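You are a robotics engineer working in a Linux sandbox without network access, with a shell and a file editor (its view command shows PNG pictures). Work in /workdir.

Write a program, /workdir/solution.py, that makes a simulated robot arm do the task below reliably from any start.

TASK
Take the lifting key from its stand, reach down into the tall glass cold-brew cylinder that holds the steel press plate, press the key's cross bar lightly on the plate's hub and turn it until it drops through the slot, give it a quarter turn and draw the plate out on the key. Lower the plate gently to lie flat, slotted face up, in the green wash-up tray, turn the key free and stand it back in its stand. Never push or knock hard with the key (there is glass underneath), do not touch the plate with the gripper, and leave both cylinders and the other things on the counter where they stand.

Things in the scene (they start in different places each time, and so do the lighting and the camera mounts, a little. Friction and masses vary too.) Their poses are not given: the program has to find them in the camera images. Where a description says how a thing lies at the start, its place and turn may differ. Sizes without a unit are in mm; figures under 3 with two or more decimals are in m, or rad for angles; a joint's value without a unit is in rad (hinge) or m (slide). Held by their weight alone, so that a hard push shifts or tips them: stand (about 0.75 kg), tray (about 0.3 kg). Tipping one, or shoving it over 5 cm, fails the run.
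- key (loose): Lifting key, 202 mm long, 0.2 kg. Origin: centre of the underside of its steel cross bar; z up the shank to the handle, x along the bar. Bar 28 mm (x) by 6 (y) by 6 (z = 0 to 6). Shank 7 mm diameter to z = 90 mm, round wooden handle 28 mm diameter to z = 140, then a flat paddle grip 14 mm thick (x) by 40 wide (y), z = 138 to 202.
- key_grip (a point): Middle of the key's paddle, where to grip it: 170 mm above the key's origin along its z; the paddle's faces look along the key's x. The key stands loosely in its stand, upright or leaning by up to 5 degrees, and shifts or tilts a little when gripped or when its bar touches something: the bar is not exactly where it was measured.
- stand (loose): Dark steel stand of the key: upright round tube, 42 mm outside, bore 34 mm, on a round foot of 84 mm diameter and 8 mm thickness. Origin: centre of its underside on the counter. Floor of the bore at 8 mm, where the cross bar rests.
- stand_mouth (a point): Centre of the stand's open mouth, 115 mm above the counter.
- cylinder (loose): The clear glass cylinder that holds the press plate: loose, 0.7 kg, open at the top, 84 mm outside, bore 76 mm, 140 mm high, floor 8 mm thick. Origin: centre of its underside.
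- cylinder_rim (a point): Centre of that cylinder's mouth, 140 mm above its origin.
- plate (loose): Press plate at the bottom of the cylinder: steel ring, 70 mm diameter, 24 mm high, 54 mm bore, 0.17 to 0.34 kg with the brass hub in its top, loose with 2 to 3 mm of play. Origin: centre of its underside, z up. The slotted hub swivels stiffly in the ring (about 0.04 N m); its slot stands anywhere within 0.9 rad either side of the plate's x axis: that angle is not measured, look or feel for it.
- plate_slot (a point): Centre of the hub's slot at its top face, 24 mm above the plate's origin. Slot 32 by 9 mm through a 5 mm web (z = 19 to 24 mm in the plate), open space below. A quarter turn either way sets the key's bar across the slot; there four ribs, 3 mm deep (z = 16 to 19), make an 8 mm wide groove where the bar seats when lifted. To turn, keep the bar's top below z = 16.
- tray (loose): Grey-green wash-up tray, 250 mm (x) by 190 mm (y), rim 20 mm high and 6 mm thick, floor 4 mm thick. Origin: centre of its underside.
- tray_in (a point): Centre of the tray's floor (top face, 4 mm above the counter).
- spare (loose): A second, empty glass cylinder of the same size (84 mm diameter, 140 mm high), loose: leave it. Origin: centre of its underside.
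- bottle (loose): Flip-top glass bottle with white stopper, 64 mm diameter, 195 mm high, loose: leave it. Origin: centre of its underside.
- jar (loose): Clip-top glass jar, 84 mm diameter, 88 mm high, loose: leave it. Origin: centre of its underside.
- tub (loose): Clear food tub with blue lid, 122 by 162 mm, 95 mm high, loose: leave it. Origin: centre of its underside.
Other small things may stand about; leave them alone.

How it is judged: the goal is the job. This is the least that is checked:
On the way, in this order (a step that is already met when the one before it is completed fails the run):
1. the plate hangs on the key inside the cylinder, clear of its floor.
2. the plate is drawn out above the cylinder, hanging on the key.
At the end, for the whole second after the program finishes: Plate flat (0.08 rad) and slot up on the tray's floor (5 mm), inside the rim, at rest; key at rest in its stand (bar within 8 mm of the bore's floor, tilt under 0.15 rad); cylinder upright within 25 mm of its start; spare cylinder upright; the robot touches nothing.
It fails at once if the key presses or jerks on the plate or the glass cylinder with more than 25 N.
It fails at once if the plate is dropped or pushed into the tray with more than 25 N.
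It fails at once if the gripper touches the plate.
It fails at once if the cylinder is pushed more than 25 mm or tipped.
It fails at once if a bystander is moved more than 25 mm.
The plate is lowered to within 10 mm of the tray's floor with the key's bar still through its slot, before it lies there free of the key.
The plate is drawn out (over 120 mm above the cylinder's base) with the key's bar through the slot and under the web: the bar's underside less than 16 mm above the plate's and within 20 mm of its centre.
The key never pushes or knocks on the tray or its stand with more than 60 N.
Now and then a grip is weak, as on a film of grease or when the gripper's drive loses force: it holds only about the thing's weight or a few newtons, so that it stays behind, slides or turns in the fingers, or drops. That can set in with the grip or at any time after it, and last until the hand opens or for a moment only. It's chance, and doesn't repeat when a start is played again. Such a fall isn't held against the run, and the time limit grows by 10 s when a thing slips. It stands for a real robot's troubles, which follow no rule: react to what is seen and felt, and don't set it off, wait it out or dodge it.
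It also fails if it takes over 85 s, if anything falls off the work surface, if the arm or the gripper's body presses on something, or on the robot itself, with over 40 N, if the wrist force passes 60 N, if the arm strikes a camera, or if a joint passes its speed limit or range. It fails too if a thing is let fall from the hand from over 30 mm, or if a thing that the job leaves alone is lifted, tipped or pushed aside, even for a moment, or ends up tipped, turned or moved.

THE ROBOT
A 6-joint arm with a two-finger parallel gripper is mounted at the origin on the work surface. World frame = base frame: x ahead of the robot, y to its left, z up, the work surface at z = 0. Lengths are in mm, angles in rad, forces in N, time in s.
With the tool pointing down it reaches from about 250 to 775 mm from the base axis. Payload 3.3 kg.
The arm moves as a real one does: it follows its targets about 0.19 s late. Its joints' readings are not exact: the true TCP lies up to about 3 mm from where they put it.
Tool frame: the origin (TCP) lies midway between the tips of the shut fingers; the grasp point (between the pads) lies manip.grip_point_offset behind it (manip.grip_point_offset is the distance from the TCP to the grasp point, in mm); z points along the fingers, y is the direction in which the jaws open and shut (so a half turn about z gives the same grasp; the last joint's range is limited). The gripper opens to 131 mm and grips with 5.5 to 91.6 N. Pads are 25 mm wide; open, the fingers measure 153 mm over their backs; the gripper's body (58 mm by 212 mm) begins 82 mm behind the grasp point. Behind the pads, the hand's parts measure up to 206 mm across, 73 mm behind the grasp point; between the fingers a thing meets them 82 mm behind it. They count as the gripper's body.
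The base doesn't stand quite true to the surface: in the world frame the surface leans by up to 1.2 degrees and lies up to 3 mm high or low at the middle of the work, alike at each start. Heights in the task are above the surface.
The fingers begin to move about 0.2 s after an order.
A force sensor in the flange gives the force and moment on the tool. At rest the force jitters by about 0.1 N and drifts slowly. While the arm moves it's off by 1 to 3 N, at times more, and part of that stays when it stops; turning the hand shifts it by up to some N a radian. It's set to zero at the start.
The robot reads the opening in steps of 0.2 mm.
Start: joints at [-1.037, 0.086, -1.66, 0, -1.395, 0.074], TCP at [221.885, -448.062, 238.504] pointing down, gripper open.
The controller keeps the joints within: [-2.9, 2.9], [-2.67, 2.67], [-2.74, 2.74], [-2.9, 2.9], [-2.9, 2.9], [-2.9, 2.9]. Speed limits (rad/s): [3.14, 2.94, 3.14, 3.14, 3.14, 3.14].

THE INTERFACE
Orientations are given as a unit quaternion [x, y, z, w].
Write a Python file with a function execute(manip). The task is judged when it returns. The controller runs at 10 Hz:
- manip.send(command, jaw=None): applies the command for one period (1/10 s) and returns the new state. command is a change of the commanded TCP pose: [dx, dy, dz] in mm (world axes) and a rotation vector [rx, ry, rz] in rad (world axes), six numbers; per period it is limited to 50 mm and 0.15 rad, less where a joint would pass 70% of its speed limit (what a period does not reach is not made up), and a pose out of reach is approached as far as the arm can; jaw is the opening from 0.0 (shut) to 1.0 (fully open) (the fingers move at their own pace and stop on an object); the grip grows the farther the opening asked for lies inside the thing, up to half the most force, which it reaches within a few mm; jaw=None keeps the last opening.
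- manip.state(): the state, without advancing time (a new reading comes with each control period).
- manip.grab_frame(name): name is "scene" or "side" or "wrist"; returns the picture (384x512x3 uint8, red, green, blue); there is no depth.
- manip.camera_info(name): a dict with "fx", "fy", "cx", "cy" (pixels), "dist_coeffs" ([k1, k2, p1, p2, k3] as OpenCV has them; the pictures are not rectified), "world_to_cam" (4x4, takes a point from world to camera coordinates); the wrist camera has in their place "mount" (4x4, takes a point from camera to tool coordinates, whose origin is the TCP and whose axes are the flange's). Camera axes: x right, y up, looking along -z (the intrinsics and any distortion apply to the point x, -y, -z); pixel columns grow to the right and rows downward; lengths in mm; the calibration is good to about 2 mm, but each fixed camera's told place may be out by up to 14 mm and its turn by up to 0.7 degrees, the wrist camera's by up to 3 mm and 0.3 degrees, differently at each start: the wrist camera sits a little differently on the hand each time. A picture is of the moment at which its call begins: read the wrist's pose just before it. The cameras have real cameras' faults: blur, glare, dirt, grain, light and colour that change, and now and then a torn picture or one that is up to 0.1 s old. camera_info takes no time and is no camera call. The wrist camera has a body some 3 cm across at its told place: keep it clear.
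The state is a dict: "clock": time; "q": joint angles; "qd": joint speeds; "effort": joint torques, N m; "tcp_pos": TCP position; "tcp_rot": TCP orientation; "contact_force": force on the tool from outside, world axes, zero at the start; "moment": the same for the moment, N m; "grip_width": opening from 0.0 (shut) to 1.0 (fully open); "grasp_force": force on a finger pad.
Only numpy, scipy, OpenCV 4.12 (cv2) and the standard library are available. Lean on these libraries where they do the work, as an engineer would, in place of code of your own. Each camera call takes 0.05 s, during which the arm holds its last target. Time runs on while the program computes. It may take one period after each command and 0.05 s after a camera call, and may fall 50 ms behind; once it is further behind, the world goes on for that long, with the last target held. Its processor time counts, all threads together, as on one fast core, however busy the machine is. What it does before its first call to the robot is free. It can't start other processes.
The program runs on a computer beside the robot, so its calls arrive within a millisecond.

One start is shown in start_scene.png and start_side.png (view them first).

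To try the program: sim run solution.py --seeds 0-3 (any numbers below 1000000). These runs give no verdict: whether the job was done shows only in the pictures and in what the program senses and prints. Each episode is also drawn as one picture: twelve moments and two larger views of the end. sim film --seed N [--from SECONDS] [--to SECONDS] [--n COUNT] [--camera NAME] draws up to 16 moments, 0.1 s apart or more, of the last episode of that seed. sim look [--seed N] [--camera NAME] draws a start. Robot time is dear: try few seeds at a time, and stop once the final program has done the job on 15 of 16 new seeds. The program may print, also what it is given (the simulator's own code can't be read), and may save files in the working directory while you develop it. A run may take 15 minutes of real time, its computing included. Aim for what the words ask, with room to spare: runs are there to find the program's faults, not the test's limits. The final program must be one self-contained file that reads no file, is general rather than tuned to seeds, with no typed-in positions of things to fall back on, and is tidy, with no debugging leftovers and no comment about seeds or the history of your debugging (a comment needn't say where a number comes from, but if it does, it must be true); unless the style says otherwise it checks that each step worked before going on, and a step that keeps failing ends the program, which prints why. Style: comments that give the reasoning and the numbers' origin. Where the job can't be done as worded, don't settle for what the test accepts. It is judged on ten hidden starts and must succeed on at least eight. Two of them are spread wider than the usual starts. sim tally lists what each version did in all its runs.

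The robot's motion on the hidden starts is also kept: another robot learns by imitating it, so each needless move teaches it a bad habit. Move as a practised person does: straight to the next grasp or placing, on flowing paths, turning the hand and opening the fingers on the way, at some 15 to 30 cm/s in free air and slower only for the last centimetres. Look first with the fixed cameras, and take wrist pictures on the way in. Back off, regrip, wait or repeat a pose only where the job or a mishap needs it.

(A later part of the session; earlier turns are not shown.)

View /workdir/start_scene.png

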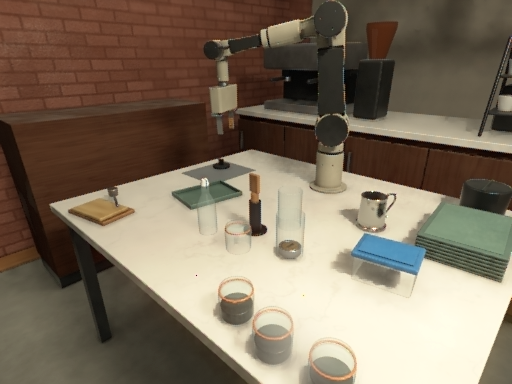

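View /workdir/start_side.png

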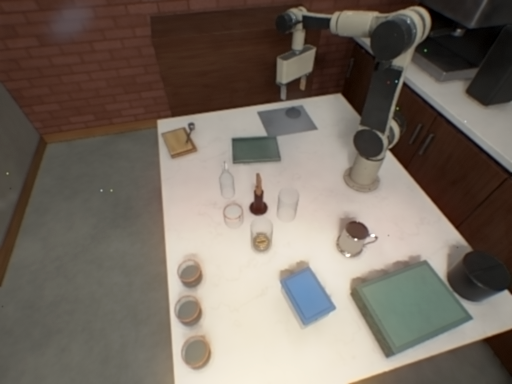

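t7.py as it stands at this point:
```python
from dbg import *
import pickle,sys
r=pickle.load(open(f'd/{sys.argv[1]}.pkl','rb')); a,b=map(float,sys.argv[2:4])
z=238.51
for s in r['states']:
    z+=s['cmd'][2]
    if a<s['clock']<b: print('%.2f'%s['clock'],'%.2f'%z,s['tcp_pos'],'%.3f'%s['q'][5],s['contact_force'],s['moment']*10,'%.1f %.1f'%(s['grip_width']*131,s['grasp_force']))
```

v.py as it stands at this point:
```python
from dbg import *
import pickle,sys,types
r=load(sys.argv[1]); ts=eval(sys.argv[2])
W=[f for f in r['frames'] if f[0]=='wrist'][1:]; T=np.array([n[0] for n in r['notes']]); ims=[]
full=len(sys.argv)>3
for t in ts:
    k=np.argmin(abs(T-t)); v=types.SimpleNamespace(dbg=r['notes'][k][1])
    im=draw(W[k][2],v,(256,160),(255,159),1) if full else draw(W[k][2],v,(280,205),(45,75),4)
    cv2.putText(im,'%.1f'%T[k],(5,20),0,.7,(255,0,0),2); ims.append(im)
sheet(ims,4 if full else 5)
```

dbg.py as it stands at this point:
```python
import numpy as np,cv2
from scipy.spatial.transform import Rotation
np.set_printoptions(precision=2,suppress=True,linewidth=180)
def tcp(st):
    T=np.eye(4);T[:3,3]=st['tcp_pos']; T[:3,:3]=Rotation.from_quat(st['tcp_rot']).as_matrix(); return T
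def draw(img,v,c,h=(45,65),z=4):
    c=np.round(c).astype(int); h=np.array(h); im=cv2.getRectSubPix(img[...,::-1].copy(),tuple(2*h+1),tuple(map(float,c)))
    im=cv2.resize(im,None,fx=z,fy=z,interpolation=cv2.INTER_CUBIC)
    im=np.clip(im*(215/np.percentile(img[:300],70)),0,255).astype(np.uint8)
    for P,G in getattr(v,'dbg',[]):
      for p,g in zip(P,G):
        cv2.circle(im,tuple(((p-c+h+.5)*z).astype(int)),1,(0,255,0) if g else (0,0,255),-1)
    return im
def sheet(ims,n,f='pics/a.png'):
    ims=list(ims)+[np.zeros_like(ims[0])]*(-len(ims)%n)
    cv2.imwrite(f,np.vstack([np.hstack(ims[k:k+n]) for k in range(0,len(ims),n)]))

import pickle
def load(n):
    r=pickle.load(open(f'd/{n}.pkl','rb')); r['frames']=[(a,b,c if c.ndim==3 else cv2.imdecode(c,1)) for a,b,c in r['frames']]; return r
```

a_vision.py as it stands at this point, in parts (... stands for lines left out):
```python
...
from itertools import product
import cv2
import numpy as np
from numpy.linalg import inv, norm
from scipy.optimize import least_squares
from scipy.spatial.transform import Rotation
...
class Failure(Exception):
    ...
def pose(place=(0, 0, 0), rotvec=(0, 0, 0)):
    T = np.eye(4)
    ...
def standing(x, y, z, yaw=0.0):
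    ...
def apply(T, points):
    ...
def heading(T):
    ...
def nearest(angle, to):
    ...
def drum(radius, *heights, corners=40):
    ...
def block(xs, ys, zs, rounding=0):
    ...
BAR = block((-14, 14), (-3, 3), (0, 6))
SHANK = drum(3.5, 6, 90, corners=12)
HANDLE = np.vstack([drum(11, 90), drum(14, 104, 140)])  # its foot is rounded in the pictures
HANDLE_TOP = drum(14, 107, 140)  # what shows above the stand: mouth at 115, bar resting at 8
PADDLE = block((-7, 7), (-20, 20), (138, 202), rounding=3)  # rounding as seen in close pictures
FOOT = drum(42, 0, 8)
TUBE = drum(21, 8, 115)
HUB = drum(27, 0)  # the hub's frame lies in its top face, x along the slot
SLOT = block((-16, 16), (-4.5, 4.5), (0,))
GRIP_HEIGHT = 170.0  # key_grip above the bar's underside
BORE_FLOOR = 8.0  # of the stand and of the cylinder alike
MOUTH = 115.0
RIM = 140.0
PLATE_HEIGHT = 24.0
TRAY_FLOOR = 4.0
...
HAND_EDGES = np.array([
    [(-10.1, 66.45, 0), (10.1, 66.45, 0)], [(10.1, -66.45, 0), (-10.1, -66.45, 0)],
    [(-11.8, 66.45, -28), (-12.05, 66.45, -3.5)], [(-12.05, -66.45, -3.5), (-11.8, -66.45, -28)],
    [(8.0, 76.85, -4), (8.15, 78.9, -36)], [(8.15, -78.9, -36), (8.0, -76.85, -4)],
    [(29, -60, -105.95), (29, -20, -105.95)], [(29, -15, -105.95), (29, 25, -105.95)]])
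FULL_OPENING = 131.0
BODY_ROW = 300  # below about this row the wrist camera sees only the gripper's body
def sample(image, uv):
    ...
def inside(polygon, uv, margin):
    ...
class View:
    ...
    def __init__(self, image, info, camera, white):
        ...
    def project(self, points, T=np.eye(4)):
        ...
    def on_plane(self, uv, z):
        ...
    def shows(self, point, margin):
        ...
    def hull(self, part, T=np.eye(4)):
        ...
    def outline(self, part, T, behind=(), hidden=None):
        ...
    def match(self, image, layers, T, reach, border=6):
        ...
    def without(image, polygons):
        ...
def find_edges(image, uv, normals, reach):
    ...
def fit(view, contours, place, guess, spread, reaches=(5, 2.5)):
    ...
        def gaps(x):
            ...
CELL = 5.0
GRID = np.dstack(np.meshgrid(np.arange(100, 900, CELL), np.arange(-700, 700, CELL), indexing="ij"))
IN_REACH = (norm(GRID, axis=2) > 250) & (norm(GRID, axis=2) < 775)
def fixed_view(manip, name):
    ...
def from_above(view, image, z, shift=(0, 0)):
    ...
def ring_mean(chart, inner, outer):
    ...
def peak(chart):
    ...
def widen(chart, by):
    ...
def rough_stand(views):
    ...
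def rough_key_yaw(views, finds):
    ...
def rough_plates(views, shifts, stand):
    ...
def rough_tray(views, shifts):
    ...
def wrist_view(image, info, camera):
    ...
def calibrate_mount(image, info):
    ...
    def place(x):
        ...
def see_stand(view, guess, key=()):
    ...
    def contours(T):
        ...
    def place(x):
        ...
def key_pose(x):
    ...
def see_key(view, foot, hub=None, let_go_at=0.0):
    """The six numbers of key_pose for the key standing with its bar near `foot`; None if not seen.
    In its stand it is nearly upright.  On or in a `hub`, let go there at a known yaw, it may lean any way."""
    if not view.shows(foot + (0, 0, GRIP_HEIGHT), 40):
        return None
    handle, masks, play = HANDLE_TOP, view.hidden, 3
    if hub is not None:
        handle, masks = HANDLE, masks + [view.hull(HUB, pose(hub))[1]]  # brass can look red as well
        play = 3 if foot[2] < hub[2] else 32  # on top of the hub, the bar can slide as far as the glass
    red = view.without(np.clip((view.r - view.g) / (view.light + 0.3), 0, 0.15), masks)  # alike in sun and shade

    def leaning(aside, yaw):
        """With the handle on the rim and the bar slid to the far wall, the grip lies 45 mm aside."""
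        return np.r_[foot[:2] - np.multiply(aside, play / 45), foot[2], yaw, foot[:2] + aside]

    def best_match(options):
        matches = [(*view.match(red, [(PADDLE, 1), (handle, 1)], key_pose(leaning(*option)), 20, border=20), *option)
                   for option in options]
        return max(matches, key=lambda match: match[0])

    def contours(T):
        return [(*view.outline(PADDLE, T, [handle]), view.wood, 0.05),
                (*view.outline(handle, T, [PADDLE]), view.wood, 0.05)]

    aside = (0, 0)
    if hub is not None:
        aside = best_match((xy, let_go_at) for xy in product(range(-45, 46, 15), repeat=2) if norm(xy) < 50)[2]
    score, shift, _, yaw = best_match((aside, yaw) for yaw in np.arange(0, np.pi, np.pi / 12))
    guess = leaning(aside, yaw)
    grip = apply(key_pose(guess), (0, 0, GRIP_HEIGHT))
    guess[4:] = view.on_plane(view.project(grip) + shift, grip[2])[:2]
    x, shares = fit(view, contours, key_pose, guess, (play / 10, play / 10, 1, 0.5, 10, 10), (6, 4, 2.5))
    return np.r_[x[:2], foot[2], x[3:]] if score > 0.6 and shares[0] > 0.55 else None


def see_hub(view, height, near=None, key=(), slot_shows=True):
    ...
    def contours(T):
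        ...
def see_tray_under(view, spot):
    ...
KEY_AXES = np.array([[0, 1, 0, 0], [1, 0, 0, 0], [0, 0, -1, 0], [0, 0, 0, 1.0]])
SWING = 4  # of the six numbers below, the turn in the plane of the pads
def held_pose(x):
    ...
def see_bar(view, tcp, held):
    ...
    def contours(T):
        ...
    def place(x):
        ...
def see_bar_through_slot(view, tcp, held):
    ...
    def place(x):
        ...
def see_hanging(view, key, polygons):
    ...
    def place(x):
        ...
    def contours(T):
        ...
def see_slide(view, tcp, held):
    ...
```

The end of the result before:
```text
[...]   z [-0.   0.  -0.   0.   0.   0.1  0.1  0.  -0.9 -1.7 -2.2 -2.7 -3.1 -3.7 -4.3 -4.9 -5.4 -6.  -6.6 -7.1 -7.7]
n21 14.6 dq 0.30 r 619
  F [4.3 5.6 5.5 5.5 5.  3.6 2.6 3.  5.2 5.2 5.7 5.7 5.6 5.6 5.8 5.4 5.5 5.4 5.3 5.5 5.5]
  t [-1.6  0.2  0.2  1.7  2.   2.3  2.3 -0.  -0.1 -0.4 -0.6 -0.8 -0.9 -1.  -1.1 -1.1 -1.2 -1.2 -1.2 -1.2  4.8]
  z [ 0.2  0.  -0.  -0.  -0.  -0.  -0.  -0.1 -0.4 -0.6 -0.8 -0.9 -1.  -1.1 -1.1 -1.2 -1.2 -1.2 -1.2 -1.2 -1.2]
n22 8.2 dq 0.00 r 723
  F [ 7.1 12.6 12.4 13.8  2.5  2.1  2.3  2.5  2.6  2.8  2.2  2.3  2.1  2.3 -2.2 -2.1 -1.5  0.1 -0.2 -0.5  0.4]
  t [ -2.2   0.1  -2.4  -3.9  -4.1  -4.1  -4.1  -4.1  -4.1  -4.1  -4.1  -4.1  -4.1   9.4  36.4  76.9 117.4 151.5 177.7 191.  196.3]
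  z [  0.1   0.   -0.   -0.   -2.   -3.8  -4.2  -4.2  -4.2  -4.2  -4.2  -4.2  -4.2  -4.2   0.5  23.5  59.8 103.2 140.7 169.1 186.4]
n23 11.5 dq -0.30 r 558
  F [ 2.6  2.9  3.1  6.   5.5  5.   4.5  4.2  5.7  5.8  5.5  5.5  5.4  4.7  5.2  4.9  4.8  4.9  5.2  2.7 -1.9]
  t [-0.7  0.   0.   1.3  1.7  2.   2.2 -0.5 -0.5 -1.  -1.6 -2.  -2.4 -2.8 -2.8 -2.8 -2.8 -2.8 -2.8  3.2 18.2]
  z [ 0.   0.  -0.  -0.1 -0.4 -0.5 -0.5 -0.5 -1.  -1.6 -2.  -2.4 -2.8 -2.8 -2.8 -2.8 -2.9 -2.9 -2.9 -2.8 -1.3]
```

```bash
cd /workdir && python3 t7.py n21 14.0 16.5; python3 t7.py n23 11.1 13.4; python3 v.py n21 "[13.3,14.6,16.5,16.9,17.2]"; cp pics/a.png pics/b.png; python3 v.py n23 "[8.3,11.6,13.4,13.8,14.1]"; cp pics/a.png pics/c.png;  python3 v.py n22 "[37.8,38,38.3,39]" full; python3 -c "
import cv2,numpy as np
cv2.imwrite('pics/b.png',np.vstack([cv2.imread('pics/b.png'),cv2.imread('pics/c.png')]))"
```

View /workdir/pics/b.png

View /workdir/pics/a.png

```text
14.06 195.33 [618.26  25.75 196.85] -0.074 [-0.8   0.5  -1.75] [ 0.03  0.35 -0.1 ] 13.8 43.2
14.16 194.53 [618.26  25.75 196.02] -0.074 [-0.19  0.37 -1.19] [-0.01  0.37  0.01] 13.8 43.2
14.26 193.73 [618.26  25.75 195.21] -0.074 [-0.94  0.94 -1.27] [-0.23  0.39 -0.19] 13.8 43.2
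14.36 192.93 [618.24  25.74 194.39] -0.074 [-0.94  0.59 -1.95] [-0.22  0.35  0.01] 13.8 43.2
14.46 192.13 [618.41  25.76 193.93] -0.074 [-1.06  1.06  2.87] [ 0.27  0.99 -0.09] 13.8 43.2
14.56 193.94 [618.74  25.79 193.77] -0.074 [-1.2   1.25  4.13] [ 0.58  0.36 -0.09] 13.8 43.2
14.71 193.94 [618.74  25.79 193.75] -0.074 [-0.89  0.93  4.08] [ 0.5   0.27 -0.1 ] 13.8 43.2
14.81 195.43 [618.74  25.78 193.76] -0.066 [-1.56  0.82  4.06] [0.4  0.08 0.17] 13.8 43.2
14.91 195.78 [618.74  25.79 193.75] -0.041 [-1.64  0.76  3.58] [-0.42 -0.42  0.15] 13.8 43.2
15.01 196.02 [618.73  25.78 193.74] 0.004 [-0.59  0.75  2.17] [-0.76 -0.42  0.06] 13.8 43.2
15.11 196.02 [618.5   25.49 193.75] 0.064 [-0.68  1.54  1.14] [ 0.65 -0.25 -0.19] 13.8 43.2
15.21 193.76 [618.35  25.1  193.68] 0.126 [-1.03  1.6   1.51] [ 1.45 -0.27 -0.18] 13.8 43.2
15.31 193.69 [618.35  24.73 193.39] 0.176 [-0.52  2.16  3.69] [ 2.55  0.17 -0.2 ] 13.8 43.2
15.41 193.40 [618.35  24.49 193.14] 0.206 [-0.64  1.25  3.72] [ 2.75  0.08 -0.05] 13.8 43.2
15.51 193.15 [618.36  24.16 192.97] 0.221 [-0.65  2.03  4.26] [ 3.29  0.02 -0.28] 13.8 43.2
15.61 192.98 [618.36  24.21 192.85] 0.227 [-0.64  1.75  4.2 ] [ 3.01  0.12 -0.12] 13.8 43.2
15.71 192.86 [618.34  24.66 192.75] 0.229 [-0.29  1.16  4.1 ] [1.28 0.26 0.16] 13.8 43.2
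15.81 192.77 [618.33  25.02 192.69] 0.230 [-0.7   0.55  4.18] [-0.34  0.46  0.05] 13.8 43.2
15.91 192.70 [618.32  25.31 192.64] 0.231 [-0.61  0.47  4.32] [-1.45  0.52 -0.11] 13.8 43.2
16.01 192.65 [618.3   25.48 192.6 ] 0.231 [-0.75  0.28  3.98] [-2.45  0.83 -0.22] 13.8 43.2
16.11 192.62 [618.29  25.58 192.58] 0.231 [-0.49  0.09  4.01] [-2.77  0.88 -0.27] 13.8 43.2
16.21 192.60 [618.29  25.64 192.56] 0.231 [-0.85  0.03  3.93] [-3.16  0.88  0.07] 13.8 43.2
16.31 192.57 [618.28  25.68 192.55] 0.231 [-0.63  0.05  3.82] [-3.33  0.9  -0.44] 13.8 43.2
16.41 192.56 [618.29  25.7  192.55] 0.231 [-0.54 -0.05  4.08] [-3.54  0.66 -0.06] 13.8 43.2
11.14 187.63 [504.98 237.5  188.17] 0.755 [-2.92  3.58 -1.68] [-0.05 -0.29  1.31] 13.8 42.5
11.24 187.33 [504.98 237.49 187.86] 0.755 [-2.96  3.71 -1.58] [-0.07 -0.27  1.41] 13.8 42.5
11.34 187.03 [504.98 237.5  187.56] 0.755 [-3.01  3.53 -1.32] [ 0.14 -0.26  1.33] 13.8 42.5
11.44 186.73 [505.03 237.53 187.45] 0.755 [-3.14  3.36  0.86] [-0.49  0.67  1.28] 13.8 42.5
11.54 187.46 [505.15 237.59 187.45] 0.755 [-3.05  3.09  1.18] [-1.06  0.74  1.34] 13.8 42.5
11.69 187.46 [505.15 237.58 187.45] 0.754 [-2.68  3.31  1.4 ] [-0.97  0.6   1.1 ] 13.8 42.5
11.79 188.76 [505.08 237.37 187.3 ] 0.746 [-2.85  3.46  4.33] [ 0.15 -0.09  1.09] 13.8 42.5
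11.89 189.16 [504.87 237.25 187.07] 0.722 [-2.95  3.49  3.79] [ 0.94 -0.37  1.15] 13.8 42.5
11.99 189.45 [504.77 237.18 186.96] 0.678 [-3.45  3.85  3.28] [ 0.09 -0.21  1.37] 13.8 42.5
12.09 189.64 [504.77 237.18 186.95] 0.619 [-3.85  4.43  2.84] [-0.53 -0.38  1.45] 13.8 42.5
12.19 186.95 [504.77 237.18 186.94] 0.558 [-4.26  3.72  2.46] [-0.78 -0.56  1.68] 13.8 42.5
12.29 186.95 [504.38 236.86 186.48] 0.510 [-4.07  4.37  3.98] [0.62 0.02 1.47] 13.8 42.5
12.39 186.49 [503.8  236.55 185.86] 0.480 [-4.41  4.38  4.09] [1.17 0.2  1.45] 13.8 42.5
12.49 185.86 [503.83 236.55 185.43] 0.466 [-4.29  4.43  3.79] [-0.15  0.24  1.51] 13.8 42.5
12.59 185.44 [503.83 236.56 185.04] 0.460 [-4.02  4.23  3.82] [-0.4   0.16  1.32] 13.8 42.5
12.69 185.05 [503.82 236.55 184.67] 0.458 [-4.1   4.22  3.73] [-0.79  0.21  1.3 ] 13.8 42.5
12.79 184.67 [503.83 236.56 184.65] 0.457 [-4.19  4.31  2.97] [-1.13  0.66  1.41] 13.8 42.5
12.89 184.66 [503.78 236.7  184.62] 0.456 [-4.2   4.03  3.52] [-2.33  0.25  1.41] 13.8 42.5
12.99 184.63 [503.75 236.85 184.61] 0.456 [-4.39  3.59  3.19] [-3.39  0.39  1.51] 13.8 42.5
13.09 184.62 [503.76 236.9  184.6 ] 0.456 [-4.72  3.44  3.05] [-3.68  0.39  1.34] 13.8 42.5
13.19 184.60 [503.79 236.93 184.6 ] 0.456 [-4.68  3.65  3.23] [-3.95  0.41  1.38] 13.8 42.5
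13.29 184.60 [503.81 236.96 184.59] 0.456 [-4.58  3.44  3.51] [-4.01  0.19  1.47] 13.8 42.5
13.39 190.60 [503.8  236.98 184.62] 0.456 [-4.36  3.67  0.96] [-2.56 -0.06  1.49] 13.8 42.5
```

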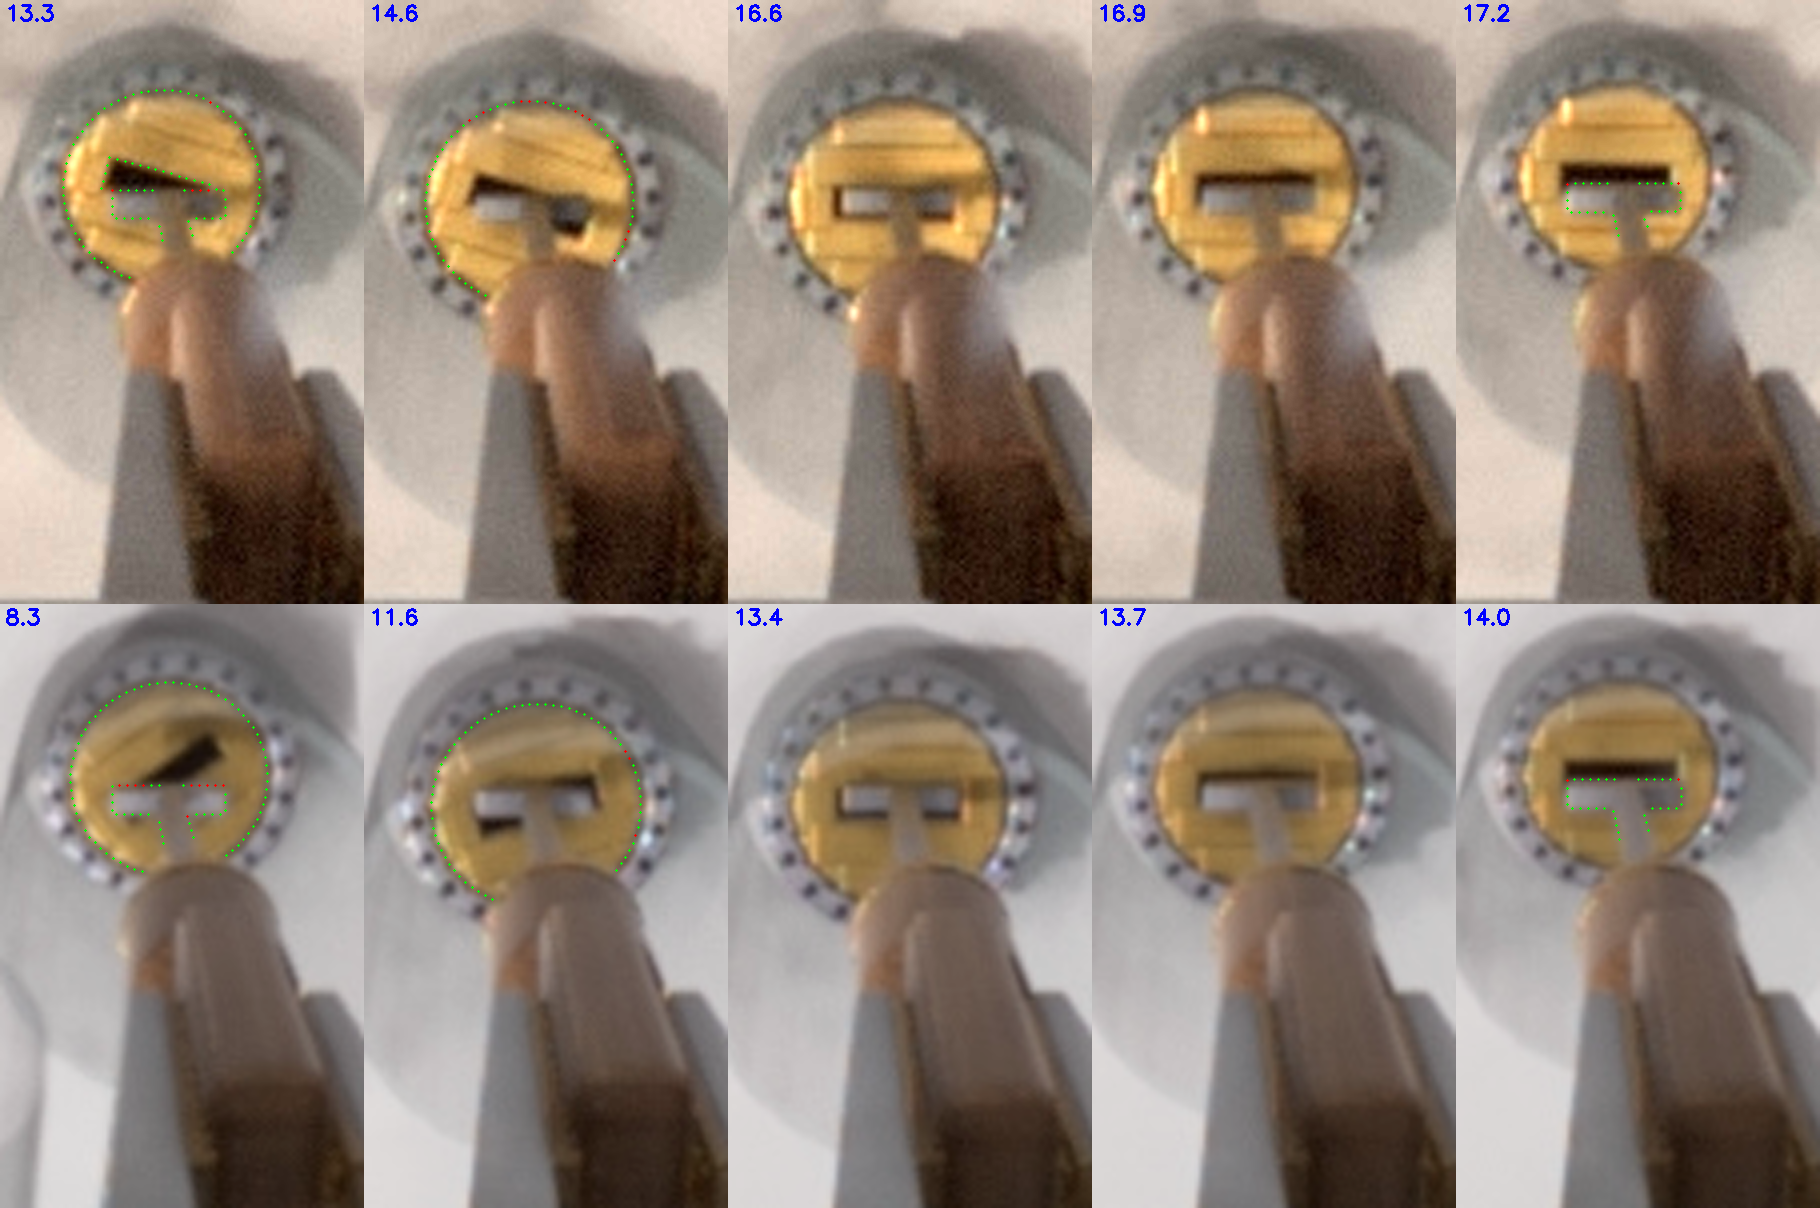

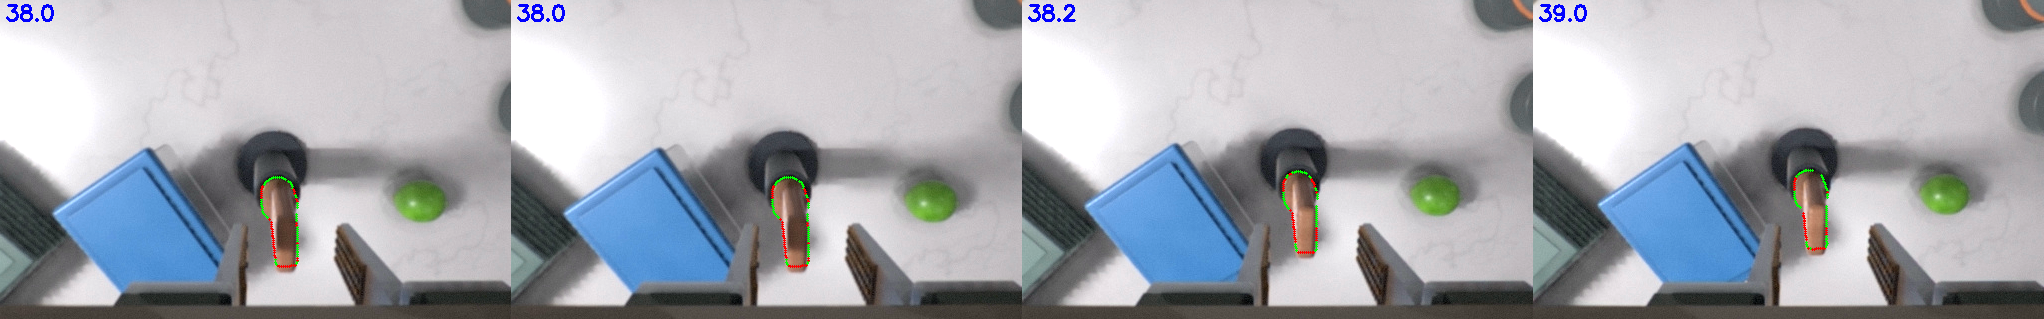

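```bash
cd /workdir && python3 v.py n22 "[4.2,4.6,38,38.3,39]"; cat > t21.py <<'E'
from dbg import *
import re,glob
# hub height felt against offset from the stand, from recorded runs: (dx,dy,dh)
D=np.array([(136,-158,2.1),(221,-320,3.93),(2,-393,5.11),(-27,283,-3.4),(136,-107,1.31),(-52,113,-2.6),
 (25,-539,5.75),(142,-710,10.75),(-225,-655,9.25),(3,-238,6.46),(12,-372,6.72),(-210,-497,3.7)])
print(np.linalg.lstsq(D[:6,:2],D[:6,2],rcond=None)[0]*100, D[:,2]+.0125*D[:,1])
E
python3 t21.py
```

View /workdir/pics/a.png

```text
[ 0.01 -1.29] [ 0.12 -0.07  0.2   0.14 -0.03 -1.19 -0.99  1.88  1.06  3.48  2.07 -2.51]
```

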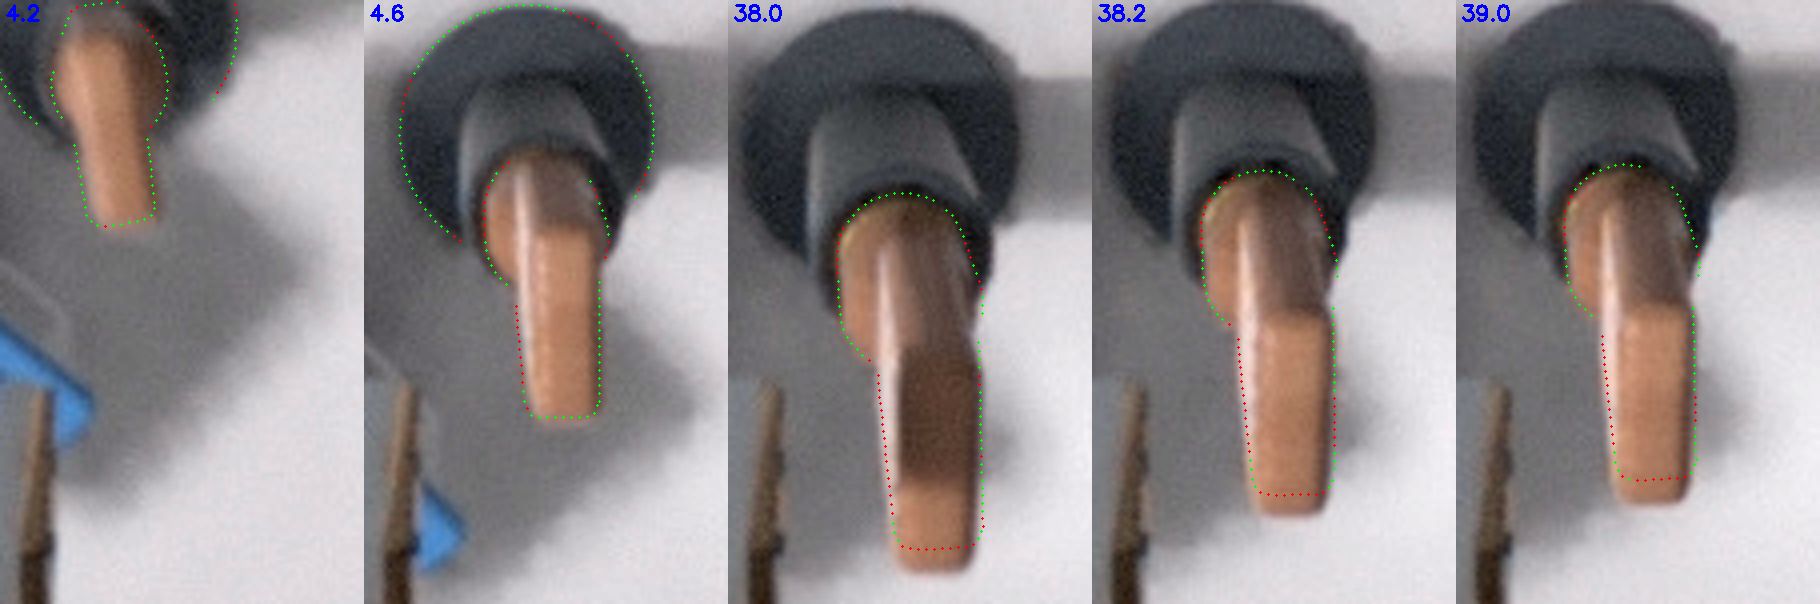

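```bash
cd /workdir && sed -i 's/(play \/ 10, play \/ 10, 1, 0.5, 10, 10), (6, 4, 2.5))/(play \/ 10, play \/ 10, 1, 0.5, 10, 10), (9, 5, 2.5))/' a_vision.py && cat > t22.py <<'E'
import a_vision as N
from dbg import *
from a_vision import block
fit=N.fit; last=[None]
def spy(*a,**k):
    r=fit(*a,**k); last[0]=r; return r
N.fit=spy
ims=[]
for f in ['h%d'%i for i in range(1,11)]+['k11','k13','m12','m14','n20','n21','n22','n23']:
    r=load(f); I=r['info']['wrist']; mt=N.calibrate_mount(r['frames'][0][2],I)
    def mk(s,im):
        v=N.wrist_view(im,I,tcp(s)@mt); h=s['grip_width']*65.5; v.hidden=[v.hull(block((-13,13),(d*h,d*(h+13)),(-70,0)),tcp(s))[1] for d in(-1,1)]; return v
    V=[mk(s,im) for n,s,im in r['frames'][3:] if n=='wrist' and s['clock']<6 and s['grip_width']>.3 and s['tcp_pos'][2]>210][-6:]
    g=[s for s in r['states'] if s['grasp_force']>5][0]; st=np.r_[g['tcp_pos'][:2],0]
    foot=np.median([a[0] for a in [N.see_stand(v,st) for v in V] if a is not None],axis=0)+(0,0,8)
    V.append(mk(*r['frames'][-1][1:])); out=[]
    for v in V:
        v.dbg=[]; n=N.see_key(v,foot); x,sh=last[0]; out.append('%s%.2f(%.1f,%.1f,%.2f)'%('!' if n is None else ' ',sh[0],*(x[4:]-foot[:2]),x[3]%np.pi))
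    ims.append(draw(v.image,v,(280,205),(35,75),3))
    print(f,*out)
sheet(ims,9)
E
python3 t22.py
```

View /workdir/pics/a.png

```text
h1  0.70(-0.0,-1.0,3.05)  0.57(-0.2,-0.8,3.00)  0.71(1.0,1.7,2.81)  0.97(-1.3,1.0,2.95)  1.00(-1.5,0.9,2.95)  1.00(-2.0,1.0,2.99)  0.59(-2.7,-1.8,0.16)
h2  0.86(-1.5,2.0,2.76)  1.00(-1.3,2.0,2.77)  0.98(-1.3,2.0,2.78)  0.83(-1.2,2.2,2.78)  0.87(-1.2,2.2,2.79)  1.00(-1.6,1.1,2.80)  1.00(-0.7,1.1,0.44)
h3  1.00(-0.7,-0.5,0.45)  1.00(-0.7,-0.2,0.44)  1.00(-0.8,-0.2,0.45)  1.00(-0.8,-0.1,0.46)  1.00(-1.0,0.1,0.48)  1.00(-1.2,0.0,0.48)  0.74(-1.0,1.0,1.40)
h4  0.71(-1.0,1.4,0.47)  0.73(-0.8,1.3,0.47)  0.83(-0.6,1.3,0.47)  0.78(-0.5,1.2,0.45)  0.84(-0.3,1.1,0.44)  0.94(-0.3,1.2,0.44)  0.65(0.6,1.0,1.35)
h5  0.73(1.4,1.9,2.62)  0.66(1.0,2.2,2.63)  0.89(0.7,1.5,2.61)  0.88(0.5,1.8,2.62)  0.75(0.3,2.3,2.65)  0.70(0.5,2.7,2.67)  0.74(0.1,-4.6,0.03)
h6  0.71(-0.9,4.1,0.00)  0.93(-0.3,4.3,0.02)  0.95(-0.3,3.6,3.12)  0.97(-0.8,3.6,0.01)  1.00(-1.2,3.4,0.04)  0.98(-1.7,3.3,0.06)  0.97(1.6,0.4,0.83)
h7 !0.50(-0.7,5.6,2.64)  0.71(-1.0,5.8,2.72)  0.89(-1.0,5.3,2.68)  0.79(-0.8,5.1,2.68)  0.74(-0.9,5.1,2.67)  0.93(-0.8,5.1,2.62)  0.68(0.5,3.9,1.42)
h8  0.65(1.5,3.0,2.53)  0.81(1.3,3.2,2.48)  0.93(0.6,2.7,2.48)  0.98(-0.1,3.1,2.55)  0.94(-0.4,3.2,2.55)  0.98(0.3,4.5,2.55)  0.71(2.5,3.2,1.81)
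h9  1.00(-0.6,-0.4,0.05)  1.00(-0.3,0.2,0.10)  1.00(-0.2,0.4,0.11)  0.93(-0.7,0.5,0.08)  0.90(-0.8,0.2,0.08)  0.94(-1.0,0.4,0.07)  0.78(-1.3,1.4,1.13)
h10  0.80(-1.0,6.0,0.19)  0.66(-1.5,5.7,0.19)  0.97(-1.5,4.2,0.17)  1.00(-1.5,4.2,0.17)  0.86(-1.9,4.1,0.24)  0.65(-1.9,4.5,0.22)  0.79(0.1,5.0,0.31)
k11  0.72(-0.2,1.3,2.86)  0.78(0.7,3.8,2.82)  0.93(-0.2,3.4,2.86)  1.00(-0.2,3.1,2.83)  0.96(-0.7,3.3,2.86)  0.81(-0.9,3.7,2.90)  0.96(-0.1,2.8,2.00)
k13  1.00(-0.7,0.4,0.47)  0.97(-0.2,1.0,0.53)  1.00(0.0,1.5,0.59)  1.00(0.1,1.6,0.59)  0.94(0.4,1.3,0.60)  0.62(0.4,1.1,0.61)  0.61(1.6,0.3,0.77)
m12  0.84(-1.2,-2.3,0.40)  1.00(-0.6,-0.4,0.50)  1.00(-0.5,-0.5,0.50)  1.00(-0.7,-0.7,0.49)  0.94(-0.6,-0.8,0.49)  0.70(-0.5,-1.2,0.51)  0.88(-1.3,1.8,2.13)
m14  0.82(0.1,3.0,2.76)  0.85(0.1,3.0,2.72)  0.92(-0.4,2.6,2.74)  0.95(-0.8,2.3,2.75) !0.54(-0.9,2.3,2.82) !0.53(-0.5,4.0,2.76)  0.60(-3.2,2.4,2.16)
n20  0.69(-0.6,0.2,3.04)  0.69(-0.4,2.7,2.99)  1.00(-0.9,2.4,3.01)  0.93(-1.0,2.2,3.02)  0.93(-1.1,2.2,3.02) !0.54(-1.1,3.6,3.06)  0.83(0.8,4.2,2.23)
n21  0.69(-1.7,4.1,0.33)  0.72(-1.5,3.4,0.31)  0.77(-1.8,2.8,0.37)  0.90(-1.8,2.4,0.39)  0.96(-1.9,2.4,0.38)  1.00(-1.8,2.6,0.36)  0.80(1.1,2.9,1.43)
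n22  0.77(-1.1,3.8,2.38)  0.97(-0.8,4.5,2.41)  0.83(-0.7,4.4,2.37)  0.59(-0.3,4.7,2.40)  0.64(0.2,4.1,2.46) !0.53(0.0,4.6,2.47) !0.33(-2.4,0.5,2.57)
n23  0.92(-1.3,0.8,3.07)  1.00(-1.1,1.6,3.09)  1.00(-1.0,1.8,3.10)  0.95(-0.8,1.9,3.14)  1.00(-0.8,2.0,0.01)  0.97(-1.0,1.8,0.01)  0.69(-1.5,1.9,1.64)
```

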